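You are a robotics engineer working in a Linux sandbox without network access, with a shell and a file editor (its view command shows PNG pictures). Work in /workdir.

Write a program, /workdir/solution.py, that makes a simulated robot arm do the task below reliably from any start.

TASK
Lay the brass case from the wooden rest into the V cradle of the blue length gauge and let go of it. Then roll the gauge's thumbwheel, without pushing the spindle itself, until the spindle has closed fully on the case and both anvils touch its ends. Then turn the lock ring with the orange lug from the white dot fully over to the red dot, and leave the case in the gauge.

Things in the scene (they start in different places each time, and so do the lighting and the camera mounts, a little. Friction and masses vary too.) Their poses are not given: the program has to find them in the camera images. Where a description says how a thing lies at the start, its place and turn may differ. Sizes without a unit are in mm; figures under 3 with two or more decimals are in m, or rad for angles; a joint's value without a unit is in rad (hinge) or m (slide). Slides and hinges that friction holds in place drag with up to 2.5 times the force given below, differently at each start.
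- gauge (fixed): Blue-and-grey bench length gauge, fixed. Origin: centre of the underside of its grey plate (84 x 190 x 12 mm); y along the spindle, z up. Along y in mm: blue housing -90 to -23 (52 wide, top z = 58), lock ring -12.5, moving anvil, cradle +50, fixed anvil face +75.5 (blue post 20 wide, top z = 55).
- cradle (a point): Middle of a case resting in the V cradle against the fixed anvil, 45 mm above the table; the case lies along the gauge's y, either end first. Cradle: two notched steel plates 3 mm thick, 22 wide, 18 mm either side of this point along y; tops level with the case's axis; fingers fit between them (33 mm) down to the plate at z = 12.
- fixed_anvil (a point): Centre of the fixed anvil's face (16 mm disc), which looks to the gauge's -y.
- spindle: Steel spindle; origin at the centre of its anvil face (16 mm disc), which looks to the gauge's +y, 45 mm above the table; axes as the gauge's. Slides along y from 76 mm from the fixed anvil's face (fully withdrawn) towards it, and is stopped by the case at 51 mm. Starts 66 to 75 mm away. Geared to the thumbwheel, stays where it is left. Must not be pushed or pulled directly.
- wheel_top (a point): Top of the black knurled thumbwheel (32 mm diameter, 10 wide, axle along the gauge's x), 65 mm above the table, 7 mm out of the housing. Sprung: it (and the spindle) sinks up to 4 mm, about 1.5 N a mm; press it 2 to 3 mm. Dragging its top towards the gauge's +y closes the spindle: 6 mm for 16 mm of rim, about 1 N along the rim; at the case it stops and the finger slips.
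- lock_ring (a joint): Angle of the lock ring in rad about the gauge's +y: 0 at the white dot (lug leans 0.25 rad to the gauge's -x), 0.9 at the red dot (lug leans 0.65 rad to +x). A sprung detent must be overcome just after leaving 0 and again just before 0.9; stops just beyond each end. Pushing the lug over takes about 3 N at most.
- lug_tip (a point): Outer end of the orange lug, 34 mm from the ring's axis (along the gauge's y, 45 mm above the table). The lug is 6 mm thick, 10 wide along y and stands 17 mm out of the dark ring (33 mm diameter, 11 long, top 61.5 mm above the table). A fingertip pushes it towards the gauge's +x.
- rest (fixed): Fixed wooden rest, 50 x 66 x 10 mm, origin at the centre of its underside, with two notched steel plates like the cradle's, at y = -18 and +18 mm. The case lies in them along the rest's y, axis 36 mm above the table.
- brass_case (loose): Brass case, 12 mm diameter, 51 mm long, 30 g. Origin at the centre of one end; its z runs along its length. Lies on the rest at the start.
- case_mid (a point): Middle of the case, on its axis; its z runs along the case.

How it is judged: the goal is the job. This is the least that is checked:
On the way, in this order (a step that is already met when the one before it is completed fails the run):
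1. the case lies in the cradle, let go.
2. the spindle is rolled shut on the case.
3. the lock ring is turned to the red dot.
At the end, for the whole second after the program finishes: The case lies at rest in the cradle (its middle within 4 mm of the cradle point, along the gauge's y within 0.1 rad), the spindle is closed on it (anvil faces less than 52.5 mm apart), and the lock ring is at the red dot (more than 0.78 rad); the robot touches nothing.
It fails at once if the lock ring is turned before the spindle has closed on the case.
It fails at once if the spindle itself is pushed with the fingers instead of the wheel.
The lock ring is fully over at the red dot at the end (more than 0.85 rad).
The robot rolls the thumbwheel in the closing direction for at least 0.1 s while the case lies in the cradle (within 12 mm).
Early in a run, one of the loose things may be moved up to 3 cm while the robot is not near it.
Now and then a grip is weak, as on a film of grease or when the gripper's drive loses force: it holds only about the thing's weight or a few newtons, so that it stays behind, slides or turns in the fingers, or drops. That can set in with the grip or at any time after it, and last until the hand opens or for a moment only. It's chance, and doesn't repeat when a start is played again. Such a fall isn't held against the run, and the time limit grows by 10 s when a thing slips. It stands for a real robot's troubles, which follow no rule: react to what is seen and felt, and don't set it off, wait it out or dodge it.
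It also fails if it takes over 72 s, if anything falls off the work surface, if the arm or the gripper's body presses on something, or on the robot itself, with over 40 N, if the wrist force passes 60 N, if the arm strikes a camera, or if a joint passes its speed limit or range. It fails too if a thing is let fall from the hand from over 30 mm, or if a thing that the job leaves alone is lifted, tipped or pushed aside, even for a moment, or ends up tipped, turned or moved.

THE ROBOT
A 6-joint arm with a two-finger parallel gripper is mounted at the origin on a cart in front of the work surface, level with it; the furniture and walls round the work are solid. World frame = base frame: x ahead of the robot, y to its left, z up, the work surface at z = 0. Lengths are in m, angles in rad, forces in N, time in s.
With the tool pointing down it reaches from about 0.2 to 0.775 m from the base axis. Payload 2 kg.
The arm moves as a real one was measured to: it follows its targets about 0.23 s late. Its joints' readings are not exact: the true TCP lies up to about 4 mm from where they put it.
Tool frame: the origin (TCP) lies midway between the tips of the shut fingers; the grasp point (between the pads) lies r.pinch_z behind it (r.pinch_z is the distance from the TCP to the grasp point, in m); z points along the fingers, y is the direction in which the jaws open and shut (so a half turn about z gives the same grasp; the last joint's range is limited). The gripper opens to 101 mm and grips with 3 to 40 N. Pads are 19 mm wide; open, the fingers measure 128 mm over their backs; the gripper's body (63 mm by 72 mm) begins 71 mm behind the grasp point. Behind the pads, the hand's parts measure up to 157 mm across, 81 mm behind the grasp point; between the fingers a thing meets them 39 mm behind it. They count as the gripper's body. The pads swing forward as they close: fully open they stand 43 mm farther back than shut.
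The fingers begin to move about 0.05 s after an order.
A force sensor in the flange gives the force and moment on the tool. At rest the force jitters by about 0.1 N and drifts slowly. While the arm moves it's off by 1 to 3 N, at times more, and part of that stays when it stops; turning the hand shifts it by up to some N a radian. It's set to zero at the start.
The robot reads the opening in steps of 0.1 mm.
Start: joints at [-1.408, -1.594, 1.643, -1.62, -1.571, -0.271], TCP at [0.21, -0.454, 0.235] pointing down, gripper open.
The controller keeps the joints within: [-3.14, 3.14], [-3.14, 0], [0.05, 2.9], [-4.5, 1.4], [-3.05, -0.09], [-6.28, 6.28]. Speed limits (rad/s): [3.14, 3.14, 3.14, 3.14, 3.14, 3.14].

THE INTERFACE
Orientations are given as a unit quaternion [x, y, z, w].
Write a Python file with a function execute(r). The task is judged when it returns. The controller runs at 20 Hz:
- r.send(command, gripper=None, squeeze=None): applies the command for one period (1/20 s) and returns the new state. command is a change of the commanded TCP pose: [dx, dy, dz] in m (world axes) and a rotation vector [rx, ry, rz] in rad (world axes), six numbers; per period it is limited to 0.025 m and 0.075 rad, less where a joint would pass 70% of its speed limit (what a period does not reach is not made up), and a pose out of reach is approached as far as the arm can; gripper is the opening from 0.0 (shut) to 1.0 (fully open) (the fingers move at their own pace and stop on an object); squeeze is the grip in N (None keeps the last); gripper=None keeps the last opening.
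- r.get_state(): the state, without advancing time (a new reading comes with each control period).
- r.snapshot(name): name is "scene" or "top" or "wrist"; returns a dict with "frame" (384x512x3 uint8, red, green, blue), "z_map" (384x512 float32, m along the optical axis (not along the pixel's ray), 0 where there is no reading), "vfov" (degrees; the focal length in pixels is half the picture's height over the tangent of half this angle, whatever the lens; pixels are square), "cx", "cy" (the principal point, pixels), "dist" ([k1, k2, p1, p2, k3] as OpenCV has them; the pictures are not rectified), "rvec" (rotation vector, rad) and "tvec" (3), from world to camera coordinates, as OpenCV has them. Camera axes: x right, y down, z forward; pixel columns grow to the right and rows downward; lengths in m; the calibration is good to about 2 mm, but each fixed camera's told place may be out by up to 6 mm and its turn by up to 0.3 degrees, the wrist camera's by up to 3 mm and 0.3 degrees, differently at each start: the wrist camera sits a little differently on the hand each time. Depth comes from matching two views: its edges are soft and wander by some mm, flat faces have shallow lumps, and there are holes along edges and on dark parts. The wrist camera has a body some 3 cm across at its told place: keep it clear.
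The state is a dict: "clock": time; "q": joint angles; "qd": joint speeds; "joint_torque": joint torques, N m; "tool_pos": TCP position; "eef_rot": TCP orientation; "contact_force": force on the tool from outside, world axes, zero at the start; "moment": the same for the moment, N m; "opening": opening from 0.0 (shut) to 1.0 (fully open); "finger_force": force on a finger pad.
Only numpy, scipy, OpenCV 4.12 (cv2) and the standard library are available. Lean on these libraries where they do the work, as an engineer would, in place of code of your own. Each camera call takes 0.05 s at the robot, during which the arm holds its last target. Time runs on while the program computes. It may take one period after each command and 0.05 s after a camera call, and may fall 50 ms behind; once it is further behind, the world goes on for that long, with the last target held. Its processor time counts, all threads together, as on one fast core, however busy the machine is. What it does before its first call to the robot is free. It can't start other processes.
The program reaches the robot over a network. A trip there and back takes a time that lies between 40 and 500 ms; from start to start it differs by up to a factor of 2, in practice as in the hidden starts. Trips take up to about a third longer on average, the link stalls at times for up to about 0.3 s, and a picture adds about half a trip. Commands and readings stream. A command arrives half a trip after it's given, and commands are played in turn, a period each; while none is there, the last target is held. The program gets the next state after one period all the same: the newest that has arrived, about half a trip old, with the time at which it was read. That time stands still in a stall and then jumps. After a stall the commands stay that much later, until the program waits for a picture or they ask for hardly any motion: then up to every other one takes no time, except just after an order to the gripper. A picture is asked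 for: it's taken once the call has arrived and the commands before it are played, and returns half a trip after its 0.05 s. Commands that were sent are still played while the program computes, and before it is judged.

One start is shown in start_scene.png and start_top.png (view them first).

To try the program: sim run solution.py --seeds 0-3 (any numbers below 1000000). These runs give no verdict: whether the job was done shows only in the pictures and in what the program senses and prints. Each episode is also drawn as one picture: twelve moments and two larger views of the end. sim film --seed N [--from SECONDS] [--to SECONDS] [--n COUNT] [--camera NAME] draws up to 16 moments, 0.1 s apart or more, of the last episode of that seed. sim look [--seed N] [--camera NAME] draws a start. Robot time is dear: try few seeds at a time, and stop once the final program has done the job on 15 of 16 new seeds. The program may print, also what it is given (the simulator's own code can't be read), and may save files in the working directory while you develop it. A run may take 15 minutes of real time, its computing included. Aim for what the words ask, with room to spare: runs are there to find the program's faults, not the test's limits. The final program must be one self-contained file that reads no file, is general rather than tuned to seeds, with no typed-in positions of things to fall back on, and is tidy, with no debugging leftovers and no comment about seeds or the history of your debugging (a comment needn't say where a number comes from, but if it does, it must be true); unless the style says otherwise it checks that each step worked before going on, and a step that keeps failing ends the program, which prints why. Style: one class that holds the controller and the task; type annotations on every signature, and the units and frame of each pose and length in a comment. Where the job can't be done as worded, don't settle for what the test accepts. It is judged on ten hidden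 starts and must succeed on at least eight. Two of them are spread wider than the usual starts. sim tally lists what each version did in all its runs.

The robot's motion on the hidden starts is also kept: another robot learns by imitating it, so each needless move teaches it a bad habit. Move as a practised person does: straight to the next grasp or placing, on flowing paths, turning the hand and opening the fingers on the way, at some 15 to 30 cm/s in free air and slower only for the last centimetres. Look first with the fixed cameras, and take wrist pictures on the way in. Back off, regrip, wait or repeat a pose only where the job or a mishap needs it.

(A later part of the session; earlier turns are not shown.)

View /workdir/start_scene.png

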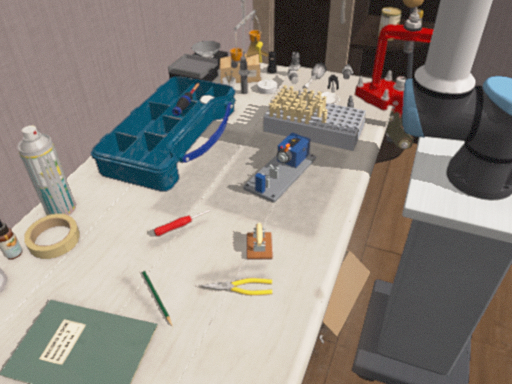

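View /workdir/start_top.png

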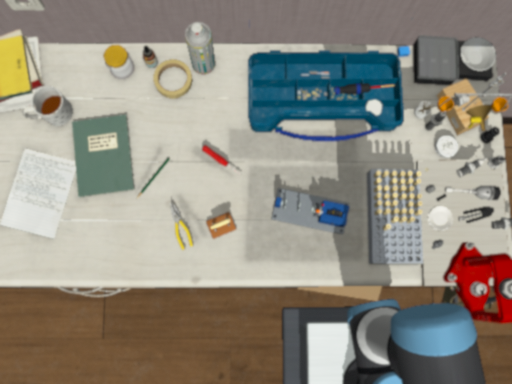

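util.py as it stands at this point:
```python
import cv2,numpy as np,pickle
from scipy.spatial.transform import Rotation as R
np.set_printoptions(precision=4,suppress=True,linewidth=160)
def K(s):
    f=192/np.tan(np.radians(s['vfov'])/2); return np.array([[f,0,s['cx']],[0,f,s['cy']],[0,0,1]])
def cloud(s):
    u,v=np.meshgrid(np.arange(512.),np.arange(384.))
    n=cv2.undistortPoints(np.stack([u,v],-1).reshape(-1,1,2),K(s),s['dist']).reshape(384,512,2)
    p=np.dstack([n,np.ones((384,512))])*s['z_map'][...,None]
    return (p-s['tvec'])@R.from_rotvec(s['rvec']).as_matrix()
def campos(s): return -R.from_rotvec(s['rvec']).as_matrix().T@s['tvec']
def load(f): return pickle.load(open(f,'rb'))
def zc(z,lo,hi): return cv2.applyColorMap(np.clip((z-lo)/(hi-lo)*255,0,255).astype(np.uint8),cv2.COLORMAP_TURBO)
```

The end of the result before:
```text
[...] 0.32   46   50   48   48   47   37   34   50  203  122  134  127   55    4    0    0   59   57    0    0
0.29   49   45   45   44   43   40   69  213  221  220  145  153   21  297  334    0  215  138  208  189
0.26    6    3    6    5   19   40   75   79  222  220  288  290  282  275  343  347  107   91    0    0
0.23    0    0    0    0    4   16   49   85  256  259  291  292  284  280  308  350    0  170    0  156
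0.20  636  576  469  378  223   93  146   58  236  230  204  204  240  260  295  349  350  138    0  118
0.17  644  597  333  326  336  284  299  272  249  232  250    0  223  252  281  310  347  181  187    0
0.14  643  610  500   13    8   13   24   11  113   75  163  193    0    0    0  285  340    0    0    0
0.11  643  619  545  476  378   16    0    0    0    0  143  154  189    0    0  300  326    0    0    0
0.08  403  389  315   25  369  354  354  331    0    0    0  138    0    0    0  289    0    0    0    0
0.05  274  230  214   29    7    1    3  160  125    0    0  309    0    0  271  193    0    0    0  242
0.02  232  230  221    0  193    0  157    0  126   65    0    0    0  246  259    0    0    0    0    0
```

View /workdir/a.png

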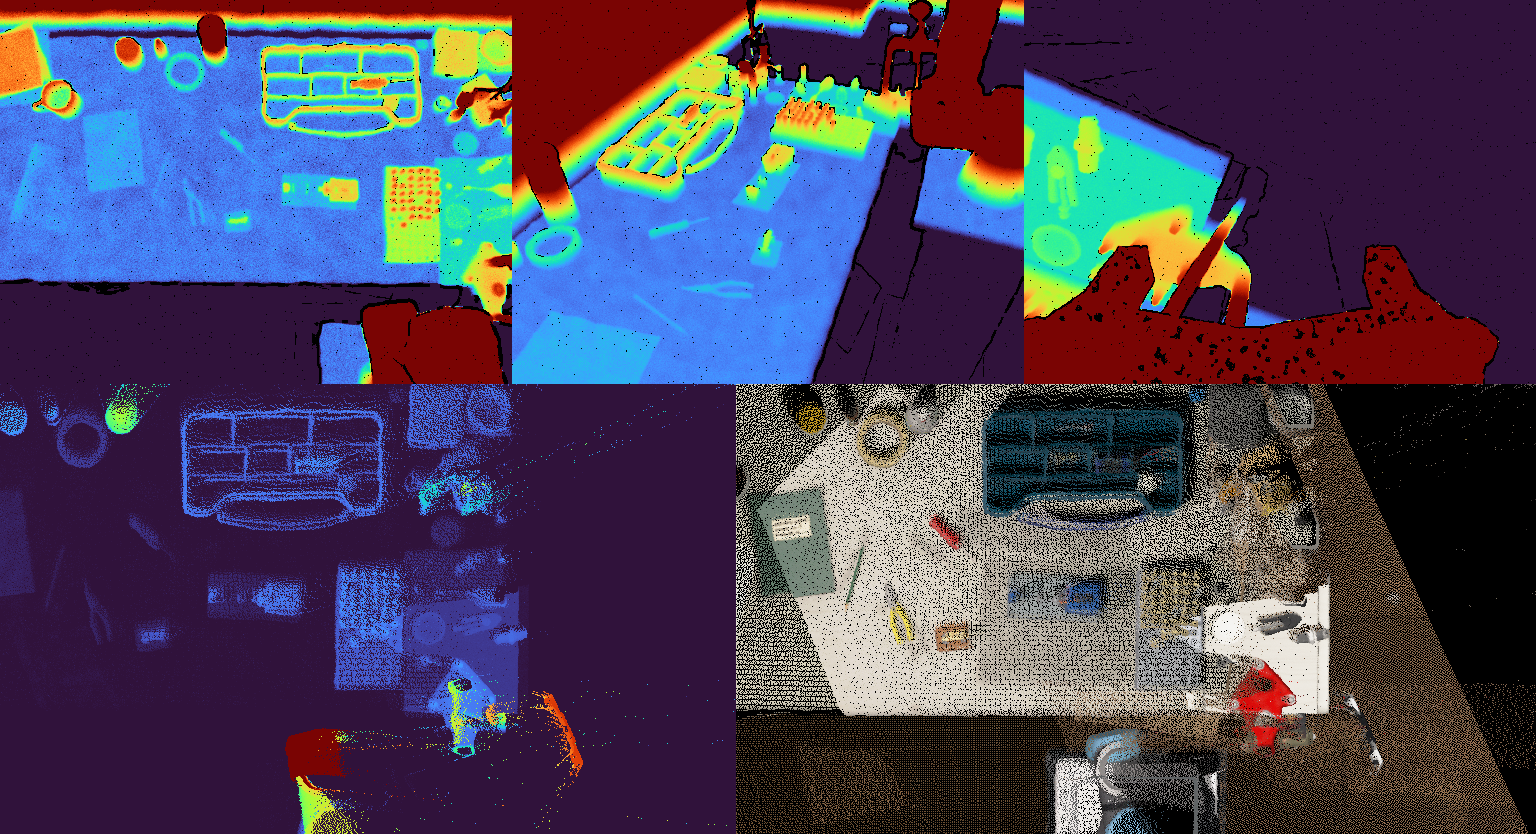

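```bash
cd /workdir; cat >> util.py <<'E'
def proj(s,P):
    P=np.asarray(P,float); return cv2.projectPoints(P.reshape(-1,3),s['rvec'],s['tvec'],K(s),s['dist'])[0].reshape(P.shape[:-1]+(2,))
def ortho(s,img,x0,x1,y0,y1,z,res,interp=cv2.INTER_LINEAR):
    Y,X=np.meshgrid(np.arange(y1,y0,-res),np.arange(x1,x0,-res))
    uv=proj(s,np.dstack([X,Y,0*X+z])).astype(np.float32)
    return cv2.remap(img,uv[...,0],uv[...,1],interp)
E
python3 -c "
from util import *
rows=[]
for i in range(4):
  d=load(f'data/s{i}.pkl');s=d['top'];P=cloud(s)
  a=(.26,.46,.0,.42,.03,.0008)
  hsv=cv2.cvtColor(s['frame'],cv2.COLOR_RGB2HSV)
  sc=d['scene'];u,v=proj(sc,[.35,.25,.02]).astype(int)
  rows.append(np.hstack([ortho(s,s['frame'][...,::-1].copy(),*a),ortho(s,zc(P[...,2],-.01,.07),*a),cv2.resize(sc['frame'][v-70:v+55,u-110:u+110,::-1],None,fx=2,fy=2)]))
  for nm,m in (('blue',(hsv[...,0]>100)&(hsv[...,0]<120)&(hsv[...,1]>120)),('wood',(hsv[...,0]>5)&(hsv[...,0]<20)&(hsv[...,1]>100)&(P[...,2]>-.02))):
    n,l,st,c=cv2.connectedComponentsWithStats(m.astype(np.uint8))
    for k in range(1,n):
      if st[k,4]>12 and i<2: print(i,nm,st[k,4],np.median(P[l==k],0),np.median(hsv[l==k],0))
cv2.imwrite('a.png',np.vstack(rows))
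for i in range(4):
  d=load(f'data/s{i}.pkl')
  for n in ('top','scene'):
    p=cloud(d[n])[d[n]['z_map']>0]
    for x0,x1,y0,y1 in((.2,.35,-.37,-.15),(.35,.5,-.45,-.1),(.5,.7,-.45,-.1)):
      k=(p[:,0]>x0)&(p[:,0]<x1)&(p[:,1]>y0)&(p[:,1]<y1);q=p[k];print(q[q[:,2].argmax()],end='')
    print()
"
```

View /workdir/a.png

```text
0 blue 86 [ 0.8744 -0.1181  0.0162] [103.  175.5 196.5]
0 blue 62 [0.7441 0.0215 0.0706] [113.  182.5  91. ]
0 blue 54 [0.7419 0.0773 0.0679] [111.  160.5  96. ]
0 blue 243 [0.6242 0.1106 0.0398] [113. 161. 113.]
0 blue 488 [0.4699 0.105  0.0537] [107. 188. 159.]
0 blue 38 [0.4807 0.2488 0.0476] [107.  168.5 152.5]
0 wood 386 [0.7756 0.9679 0.0706] [ 11. 215. 193.]
0 wood 53 [0.8334 0.5653 0.0554] [ 12. 126.  84.]
0 wood 24 [0.8316 0.5158 0.0164] [ 19.  104.  113.5]
0 wood 1015 [ 0.6949 -0.2433  0.0581] [ 18. 117. 192.]
0 wood 14 [0.7662 0.8735 0.0468] [ 11.  116.5 109. ]
0 wood 20 [ 0.7626 -0.055   0.0479] [ 16.  111.  149.5]
0 wood 264 [0.716  0.8267 0.0313] [ 13. 238. 105.]
0 wood 20 [ 0.7234 -0.2798  0.063 ] [ 18.  107.5 198.5]
0 wood 20 [0.4722 0.1497 0.0634] [ 10.5 148.5 186. ]
0 wood 355 [0.3948 0.3677 0.0102] [ 14. 157. 166.]
0 wood 23 [0.2482 0.3143 1.3723] [ 15. 113. 113.]
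0 wood 36 [0.2482 0.3143 1.3723] [ 15. 125. 106.]
0 wood 18 [0.2482 0.3143 1.3723] [ 15.  120.5 105. ]
0 wood 85 [0.2482 0.3143 1.3723] [ 15. 122. 108.]
0 wood 37 [0.2482 0.3143 1.3723] [ 12. 145. 108.]
0 wood 14 [ 0.2277 -0.2225  0.0007] [ 10.5 130.   72.5]
0 wood 22 [0.2482 0.3143 1.3723] [ 17.  110.5 135.5]
0 wood 29 [0.2482 0.3143 1.3723] [ 15. 114. 103.]
0 wood 42 [0.2482 0.3143 1.3723] [ 17.  111.  127.5]
0 wood 16 [0.2482 0.3143 1.3723] [ 11.5 139.5  98. ]
0 wood 32 [0.2482 0.3143 1.3723] [ 15. 124. 106.]
0 wood 18 [0.2482 0.3143 1.3723] [ 15. 126.  91.]
0 wood 22 [0.2482 0.3143 1.3723] [ 14.5 130.  102.5]
0 wood 51 [0.2482 0.3143 1.3723] [ 14. 138. 100.]
0 wood 32 [0.2482 0.3143 1.3723] [ 12.  146.5 117. ]
0 wood 55 [0.2482 0.3143 1.3723] [ 15. 125. 102.]
0 wood 21 [0.2482 0.3143 1.3723] [ 15. 121.  93.]
1 blue 86 [ 0.8669 -0.1093  0.0127] [102.  172.  192.5]
1 blue 62 [0.7376 0.0298 0.0679] [112.  183.   87.5]
1 blue 50 [0.7346 0.0853 0.0632] [112.  158.5  93. ]
1 blue 28 [ 0.634  -0.0077  0.0464] [109.5 173.5 102.5]
1 blue 191 [0.6169 0.1305 0.036 ] [113. 156. 109.]
1 blue 474 [0.4697 0.1071 0.0495] [106. 183. 159.]
1 blue 44 [0.4348 0.2442 0.0451] [107.  174.  150.5]
1 wood 66 [0.8227 0.5718 0.0585] [ 13.  129.   83.5]
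1 wood 40 [0.8224 0.5279 0.0142] [ 19. 115. 110.]
1 wood 1230 [ 0.6904 -0.2397  0.0536] [ 18. 127. 193.]
1 wood 31 [ 0.7576 -0.0488  0.041 ] [ 18. 116. 146.]
1 wood 27 [0.7586 0.8802 0.0468] [  9. 126. 114.]
1 wood 158 [ 0.6841 -0.3153  0.1018] [ 18.  255.  143.5]
1 wood 286 [0.7065 0.8347 0.0299] [ 13. 243. 107.]
1 wood 32 [ 0.6503 -0.2909  0.0693] [ 19.  124.5 117. ]
1 wood 21 [0.4572 0.1468 0.063 ] [ 11. 165. 162.]
1 wood 390 [0.4231 0.3588 0.0054] [ 13. 165. 171.]
1 wood 70 [0.2479 0.3036 1.3678] [ 11. 146. 106.]
1 wood 97 [0.2479 0.3036 1.3678] [ 15. 127. 113.]
1 wood 41 [ 0.2299 -0.2148  0.0065] [ 11. 133.  82.]
1 wood 41 [0.2479 0.3036 1.3678] [ 16. 132.  90.]
1 wood 75 [0.2479 0.3036 1.3678] [ 15. 122. 112.]
1 wood 63 [0.2479 0.3036 1.3678] [ 17. 117. 126.]
1 wood 40 [0.2479 0.3036 1.3678] [ 15.  130.  103.5]
1 wood 50 [0.2479 0.3036 1.3678] [ 17.  123.5 128. ]
1 wood 14 [0.2479 0.3036 1.3678] [ 15.  127.  116.5]
1 wood 83 [0.2479 0.3036 1.3678] [ 15. 133. 111.]
1 wood 14 [0.2479 0.3036 1.3678] [ 15.  123.  107.5]
1 wood 23 [0.2479 0.3036 1.3678] [ 16. 114. 118.]
1 wood 24 [0.2479 0.3036 1.3678] [ 15.  124.5 111. ]
1 wood 101 [0.2479 0.3036 1.3678] [ 13. 152. 107.]
1 wood 25 [0.2479 0.3036 1.3678] [ 15. 124. 111.]
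1 wood 315 [0.2479 0.3036 1.3678] [ 15. 141. 104.]
1 wood 26 [0.2479 0.3036 1.3678] [ 15. 124. 107.]
[ 0.2958 -0.2244  0.214 ][ 0.4191 -0.1155  0.0799][ 0.6953 -0.2536  0.2221]
[ 0.2411 -0.3166  0.2926][ 0.4146 -0.1129  0.0742][ 0.6812 -0.2565  0.242 ]
[ 0.2324 -0.226   0.2305][ 0.4533 -0.1086  0.0747][ 0.689  -0.2529  0.2637]
[ 0.2411 -0.3216  0.2886][ 0.4395 -0.1143  0.0721][ 0.6993 -0.2612  0.2598]
[ 0.2407 -0.2326  0.2334][ 0.4445 -0.1124  0.0875][ 0.6952 -0.2549  0.2714]
[ 0.244  -0.315   0.2858][ 0.4961 -0.1032  0.0688][ 0.6944 -0.2644  0.232 ]
[ 0.2478 -0.2333  0.2306][ 0.4786 -0.1006  0.0864][ 0.6913 -0.2544  0.2557]
[ 0.2472 -0.3178  0.2984][ 0.4595 -0.1098  0.0782][ 0.6994 -0.2564  0.2501]
```

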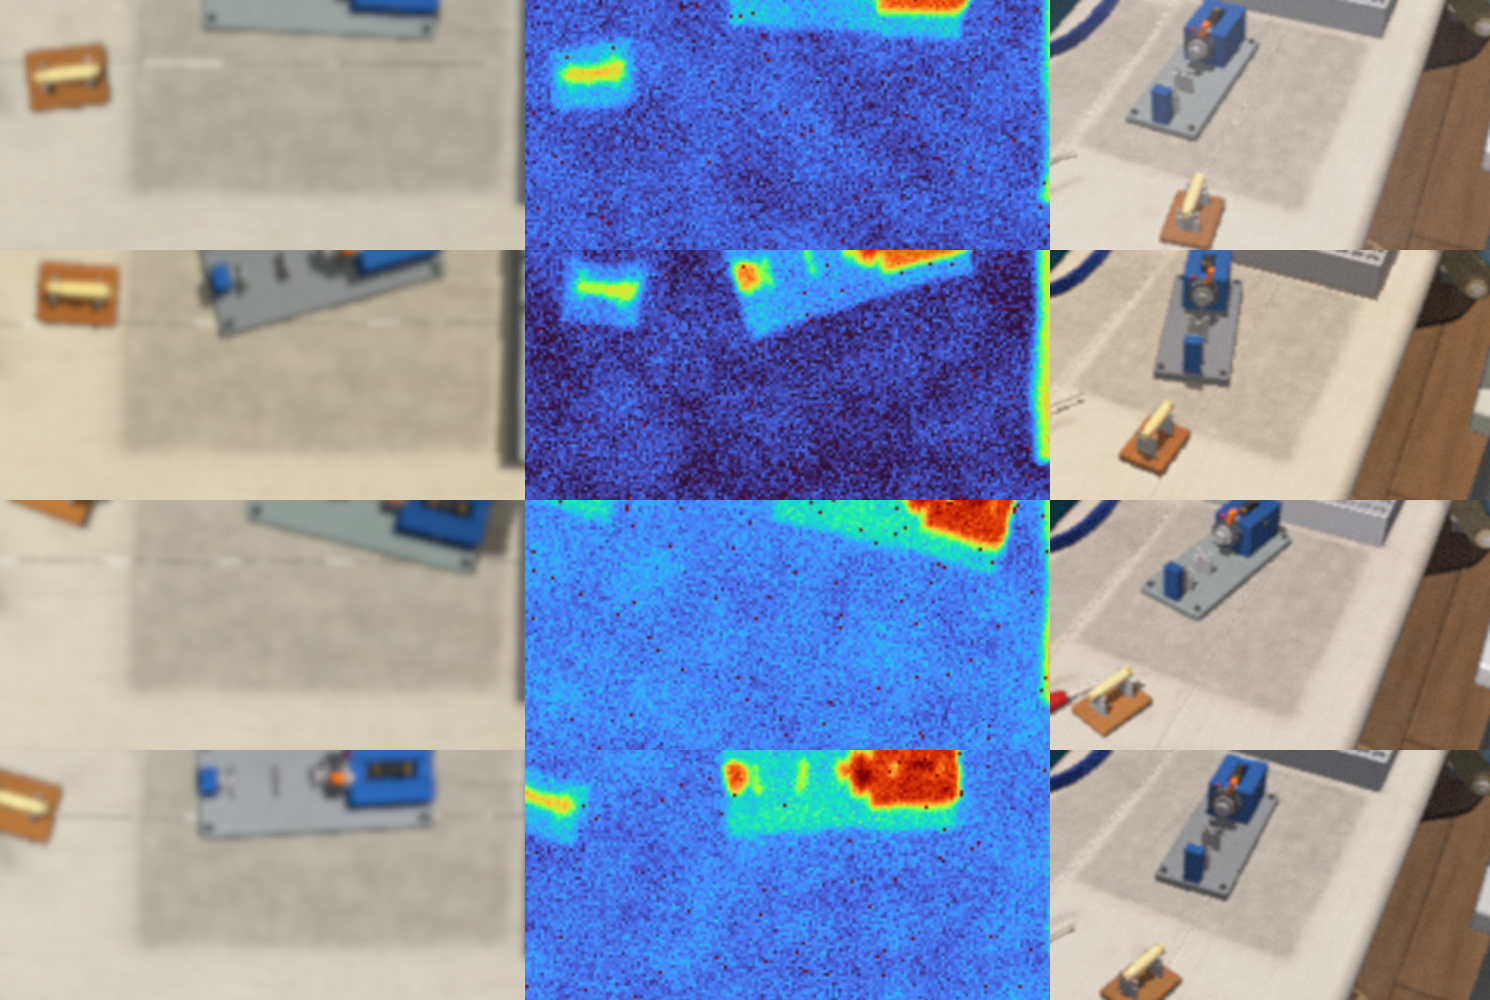

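```bash
cd /workdir; cat > explore.py <<'E'
import pickle, numpy as np
from scipy.spatial.transform import Rotation as R
def execute(r):
    st=r.get_state(); S={'p':st['tool_pos'].copy()}; M=R.from_quat(st['eef_rot']).as_matrix(); S['y']=np.arctan2(M[1,0],M[0,0])
    log=[];pics=[]
    def mv(p,y,T,g=None,hold=0):
        p=np.array(p,float);n=int(T*20);p0=S['p'].copy();y0=S['y']
        for i in range(1,n+1+hold):
            t=min(i/n,1);s=t*t*(3-2*t);q=p0+(p-p0)*s;yy=y0+(y-y0)*s
            st=r.send(np.r_[q-S['p'],0,0,yy-S['y']],gripper=g,squeeze=20);S['p']=q;S['y']=yy;log.append((q,yy,st))
    def pic(n):
        s=r.snapshot('wrist');s['state']=r.get_state();s['name']=n;pics.append(s);print(n,s['state']['clock'],s['state']['tool_pos']-S['p'],s['state']['opening'],s['state']['contact_force'],s['state']['finger_force'])
    pic('start')
    mv([.27,-.45,.36],-1.0,1,.35)
    mv([.45,-.1,.35],.5,2)
    Y=np.pi/2-.05
    mv([.477,.2,.13],Y,2,hold=15);pic('g35')
    mv([.477,.2,.09],Y,.5,hold=15);pic('g35low')
    mv([.477,.2,.09],Y,.5,.12,hold=15);pic('g12low')
    mv([.472,.13,.11],Y,.7,0,hold=15);pic('g0')
    mv([.47,.09,.085],Y,.7,0,hold=15);pic('wheel')
    mv([.47,.09,.13],Y,.5,0)
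    mv([.395,.367,.11],np.pi/2+.1,1.5,.35,hold=15);pic('rest')
    mv([.395,.367,.07],np.pi/2+.1,.5,.35,hold=15);pic('restlow')
    mv([.395,.367,.07],np.pi/2+.1,.5,.6,hold=15);pic('restlow60')
    pickle.dump((log,pics),open('/workdir/data/ex0.pkl','wb'))
E
sim run explore.py --seeds 0; python3 -c "
from util import *
log,pics=load('data/ex0.pkl')
f=[p['frame'][...,::-1] for p in pics]
cv2.imwrite('a.png',np.vstack([np.hstack(f[i:i+3]) for i in (0,3,6)]))
f=[zc(cloud(p)[...,2],0,.14)*(p['z_map']>0)[...,None] for p in pics]
cv2.imwrite('b.png',np.vstack([np.hstack(f[i:i+3]) for i in (0,3,6)]))
"
```

View /workdir/a.png

View /workdir/b.png

```text
seed 0: ran (19.26 s)
  peaks (forces smoothed over 0.04 s; joint_speed as a share of its limit): {'wrist_N': 0.64, 'joint_speed': 0.19}
  printed:
    start 0.1167 [0. 0. 0.] 1.0003174603174603 [ 0.19126027  0.01949847 -0.04987154] 0.0
    g35 6.0583 [-4.09563865e-06 -1.25524308e-05  1.06557464e-06] 0.34929563492063487 [-4.11796158 -9.2411633   0.07293742] 0.0
    g35low 7.4833 [-7.81825756e-06  3.08037925e-06  1.18426389e-05] 0.34929563492063487 [-4.07921075 -8.71045299  0.13383123] 0.0
    g12low 8.9 [-5.48388042e-06  3.39736311e-06 -6.31032881e-06] 0.11960317460317459 [-4.3490338  -8.82341413  0.02818915] 0.0
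    g0 10.5417 [-1.86597519e-06  1.60217003e-05 -4.09657549e-06] -0.0 [-3.97201271 -8.5665907  -0.03047405] 0.0
    wheel 12.1667 [3.53588957e-06 7.00849148e-06 8.13291084e-06] -0.0 [-3.99708557 -8.67907841  0.02644483] 0.0
    rest 15.1 [ 6.60416227e-06 -2.10275559e-05 -1.24437425e-06] 0.34929563492063487 [-3.19382905 -9.49915995 -0.11619489] 0.0
    restlow 16.5083 [ 3.77427834e-07 -3.01433183e-06  1.50059685e-05] 0.34929563492063487 [-3.73199026 -9.13654998  0.22040713] 0.0
    restlow60 17.9167 [ 1.69214281e-06 -2.30034805e-06 -3.50840398e-06] 0.599375 [-3.75419243 -9.20854112  0.42043612] 0.0
seed 0 drawn, picture: /workdir/pics/film_5_0.png
1 run
```

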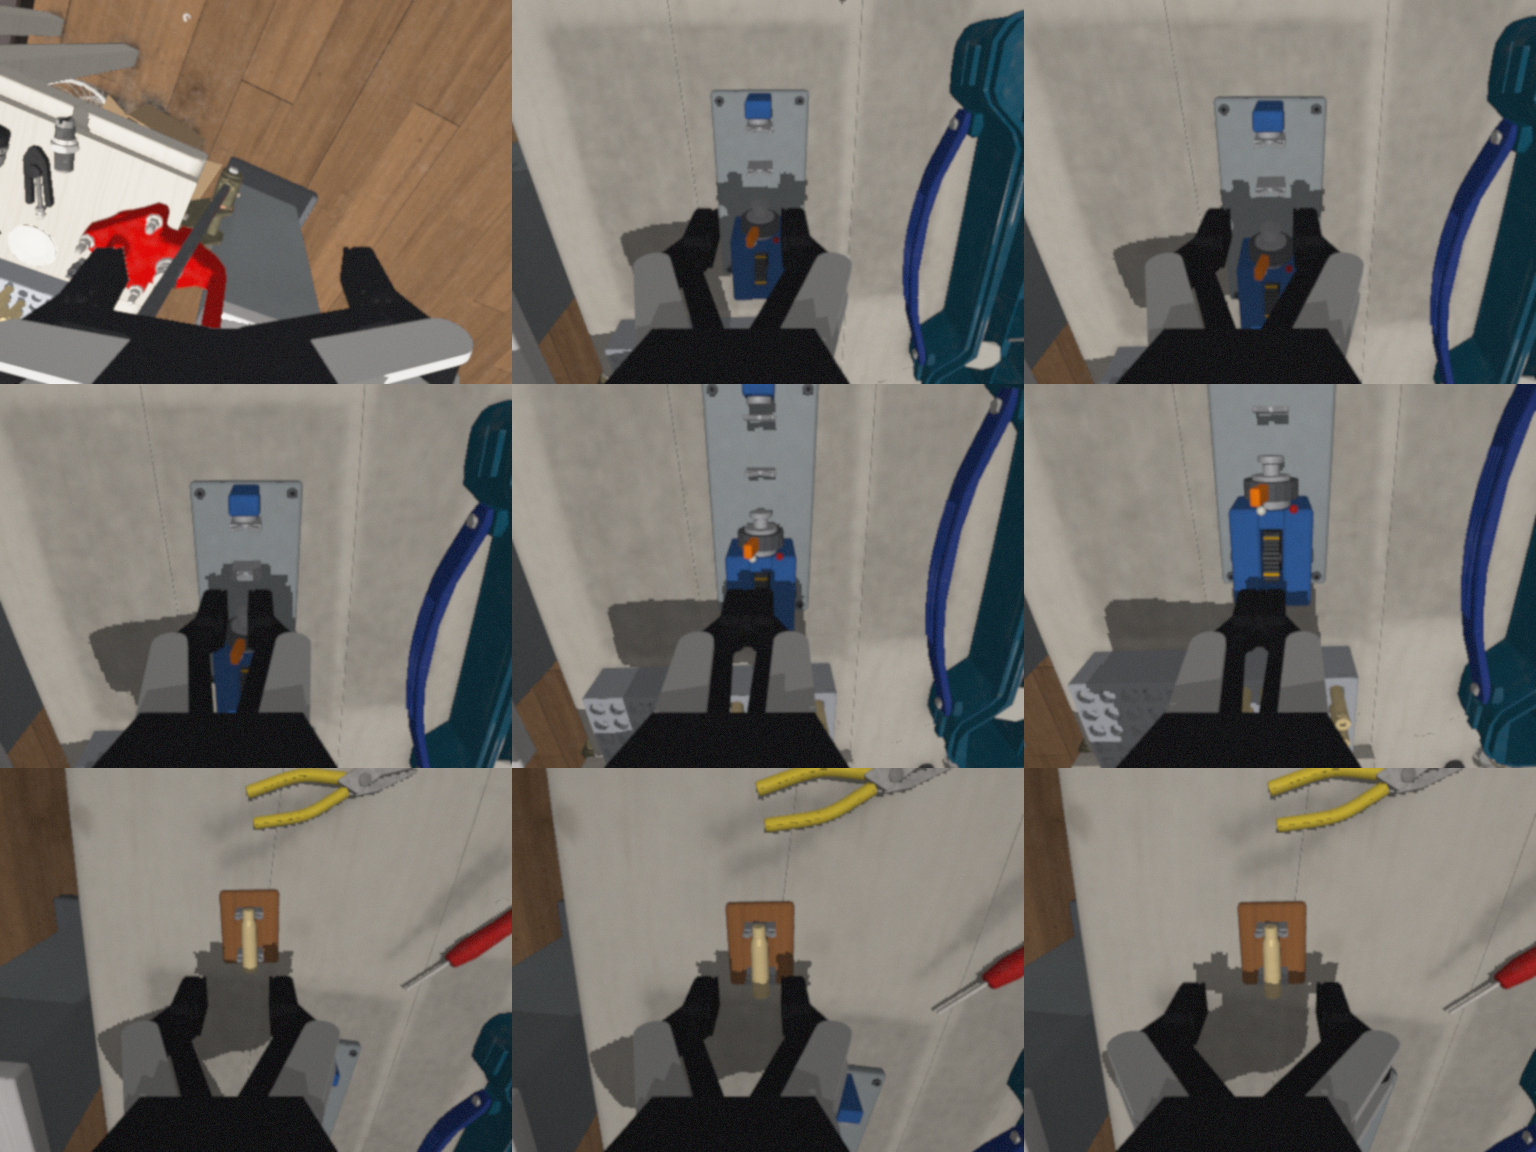

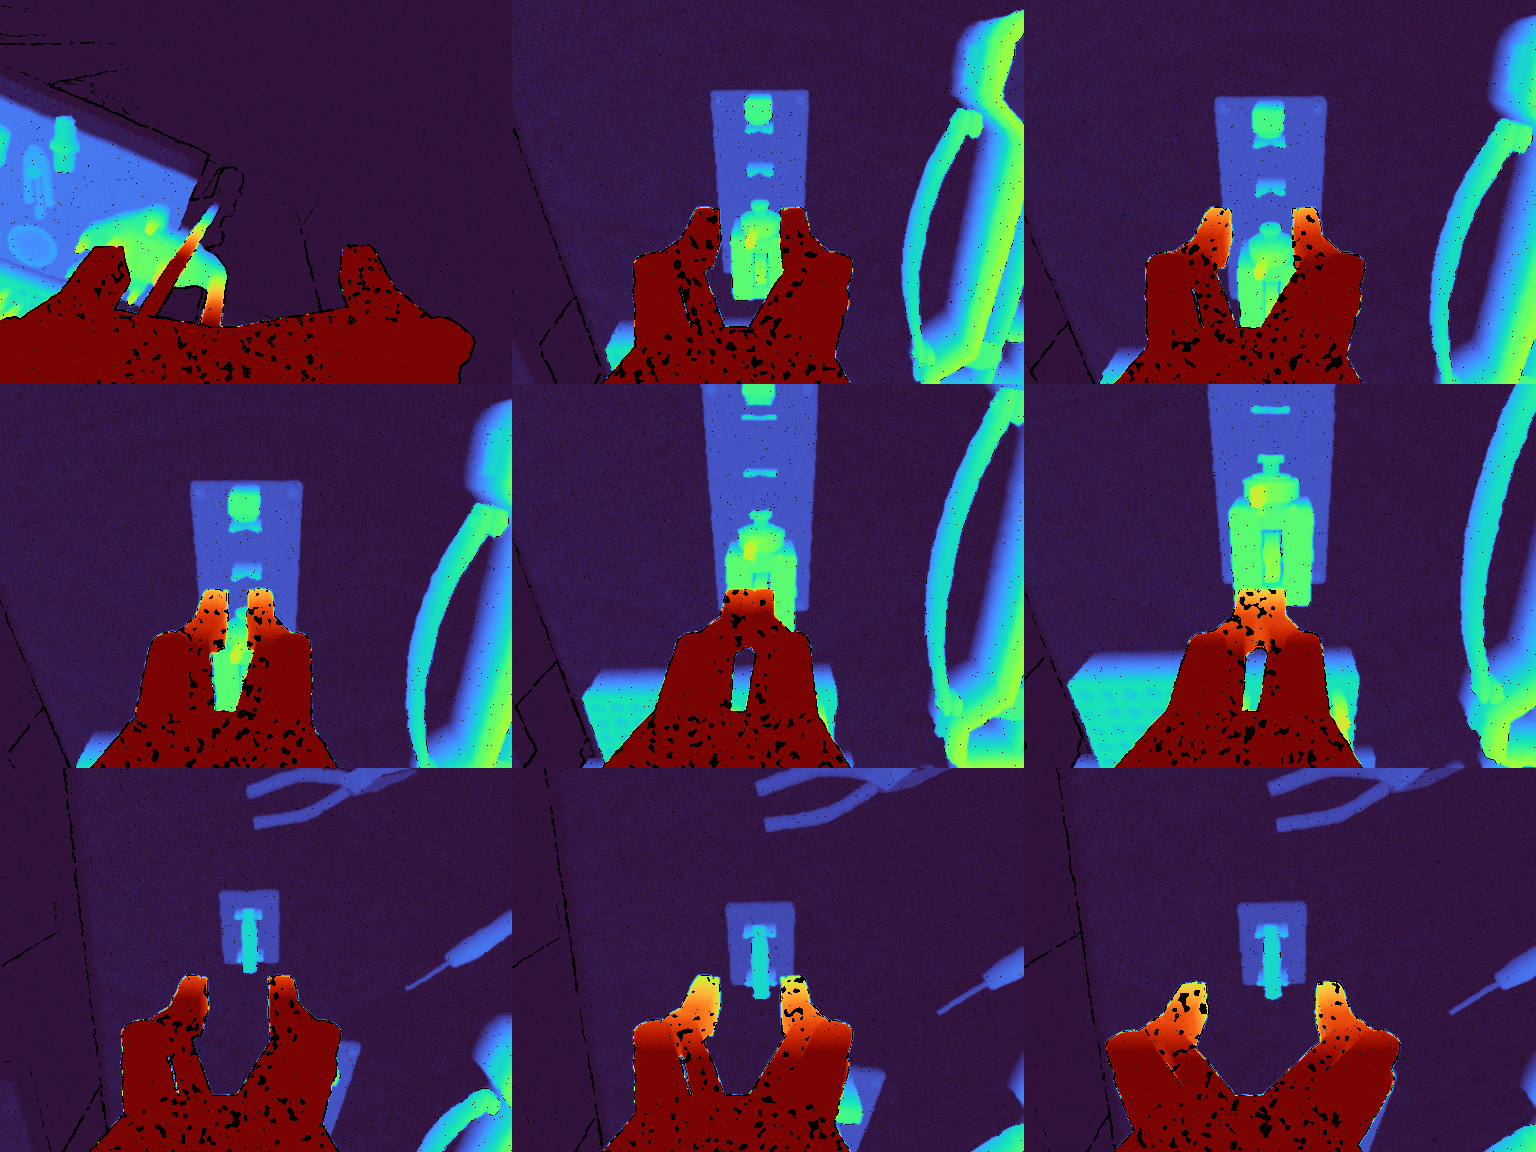

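```bash
cd /workdir; cat > an1.py <<'E'
from util import *
log,pics=load('data/ex0.pkl')
for s in pics[1:]:
    P=cloud(s);ok=s['z_map']>0;hsv=cv2.cvtColor(s['frame'],cv2.COLOR_RGB2HSV)
    t=P[ok&(abs(P[...,2])<.012)];z0=np.median(t[:,2]);t=t[abs(t[:,2]-z0)<.003]
    c=np.linalg.lstsq(np.c_[t[:,:2]-s['state']['tool_pos'][:2],np.ones(len(t))],t[:,2],rcond=None)[0]
    print(s['name'],'table',c,np.std(t[:,2]-np.c_[t[:,:2]-s['state']['tool_pos'][:2],np.ones(len(t))]@c))
    m=ok&(hsv[...,0]>102)&(hsv[...,0]<112)&(hsv[...,1]>120)&(P[...,2]-z0>.052)&(P[...,2]-z0<.06)
    n,l,st,_=cv2.connectedComponentsWithStats(m.astype(np.uint8))
    for k in range(1,n):
        if st[k,4]>200: print('   ',st[k,4],cv2.minAreaRect((P[l==k][:,:2]*1000).astype(np.float32)),np.median(P[l==k][:,2])-z0)
ims=[]
for s,box in((pics[5],(170,0,330,260)),(pics[2],(170,70,330,330)),(pics[7],(170,70,330,330))):
    ims.append(cv2.resize(s['frame'][box[1]:box[3],box[0]:box[2],::-1],None,fx=3.5,fy=3.5,interpolation=cv2.INTER_CUBIC))
cv2.imwrite('a.png',np.hstack(ims))
# side / front scatter
def sc(a,b,col,a0,b0,W,H,k=6):
    im=np.full((H*k,W*k,3),255,np.uint8)
    for g in range(-200,300,10):
        cv2.line(im,((g-a0)*k,0),((g-a0)*k,H*k),(220,220,220));cv2.putText(im,str(g),((g-a0)*k,12),0,.35,(0,0,0))
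        cv2.line(im,(0,(b0+H-g)*k),(W*k,(b0+H-g)*k),(220,220,220));cv2.putText(im,str(g),(0,(b0+H-g)*k),0,.35,(0,0,0))
    for x,y,c in zip(a,b,col): cv2.circle(im,(int((x-a0)*k),int((b0+H-y)*k)),1,[int(v) for v in c[::-1]],-1)
    return im
s=pics[5];P=cloud(s);ok=s['z_map']>0;st=s['state'];T=(P-st['tool_pos'])@R.from_quat(st['eef_rot']).as_matrix()*1000
m=ok&(abs(T[...,1]-2)<4)
a=sc(T[m][:,0],-T[m][:,2],s['frame'][m],-20,-70,140,130)
m=ok&(T[...,2]<5)&(T[...,2]>-60)&(abs(T[...,0])<30)
b=sc(T[m][:,1],-T[m][:,2],s['frame'][m],-50,-70,100,130)
cv2.imwrite('b.png',np.hstack([a,b]))
E
python3 an1.py
```

View /workdir/a.png

View /workdir/b.png

View /workdir/pics/film_5_0.png

```text
g35 table [-0.0015 -0.0013  0.0012] 0.0008027725016244875
    451 ((482.5656433105469, 246.67364501953125), (13.077239990234375, 18.2648983001709), 87.19100952148438) 0.05472774885059713
    1939 ((472.6402282714844, 103.78022766113281), (68.3039779663086, 44.933292388916016), 87.1063461303711) 0.05775781731175651
g35low table [-0.0019 -0.0015  0.001 ] 0.0007245379799027802
    612 ((482.6946105957031, 246.71778869628906), (13.578439712524414, 18.352842330932617), 85.81990051269531) 0.05481640285992027
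    1265 ((460.0339660644531, 109.4190673828125), (58.114994049072266, 18.98297882080078), 88.31100463867188) 0.057822345328913075
    311 ((482.2647705078125, 129.56410217285156), (27.518064498901367, 17.53310203552246), 61.45392608642578) 0.05720723995775738
g12low table [-0.0019 -0.0015  0.001 ] 0.0007183629281934726
    611 ((482.6016845703125, 246.54823303222656), (13.135560989379883, 18.30147361755371), 87.06139373779297) 0.054725573673593916
    1198 ((459.54888916015625, 110.88044738769531), (60.30809783935547, 19.576953887939453), 88.70310974121094) 0.05785406821585311
g0 table [-0.0018 -0.0017  0.0012] 0.0007552168412544744
    338 ((482.80792236328125, 241.7355499267578), (5.919703006744385, 18.101787567138672), 86.74722290039062) 0.05443758317868732
    2447 ((475.97576904296875, 105.48564147949219), (62.37018585205078, 51.0434684753418), 86.46660614013672) 0.057789417872811825
wheel table [-0.0021 -0.0021  0.0011] 0.0007192152879448267
    5395 ((476.130126953125, 103.27977752685547), (65.95613861083984, 51.69824981689453), 87.1725082397461) 0.05775179130244756
rest table [-0.0016 -0.0008  0.0009] 0.0007668047799227861
restlow table [-0.0016 -0.0008  0.0008] 0.0007221393410915981
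    299 ((480.2814025878906, 248.80511474609375), (13.085704803466797, 21.7315731048584), 80.89745330810547) 0.05483678266712601
restlow60 table [-0.0016 -0.0008  0.0008] 0.0007254810784305064
```

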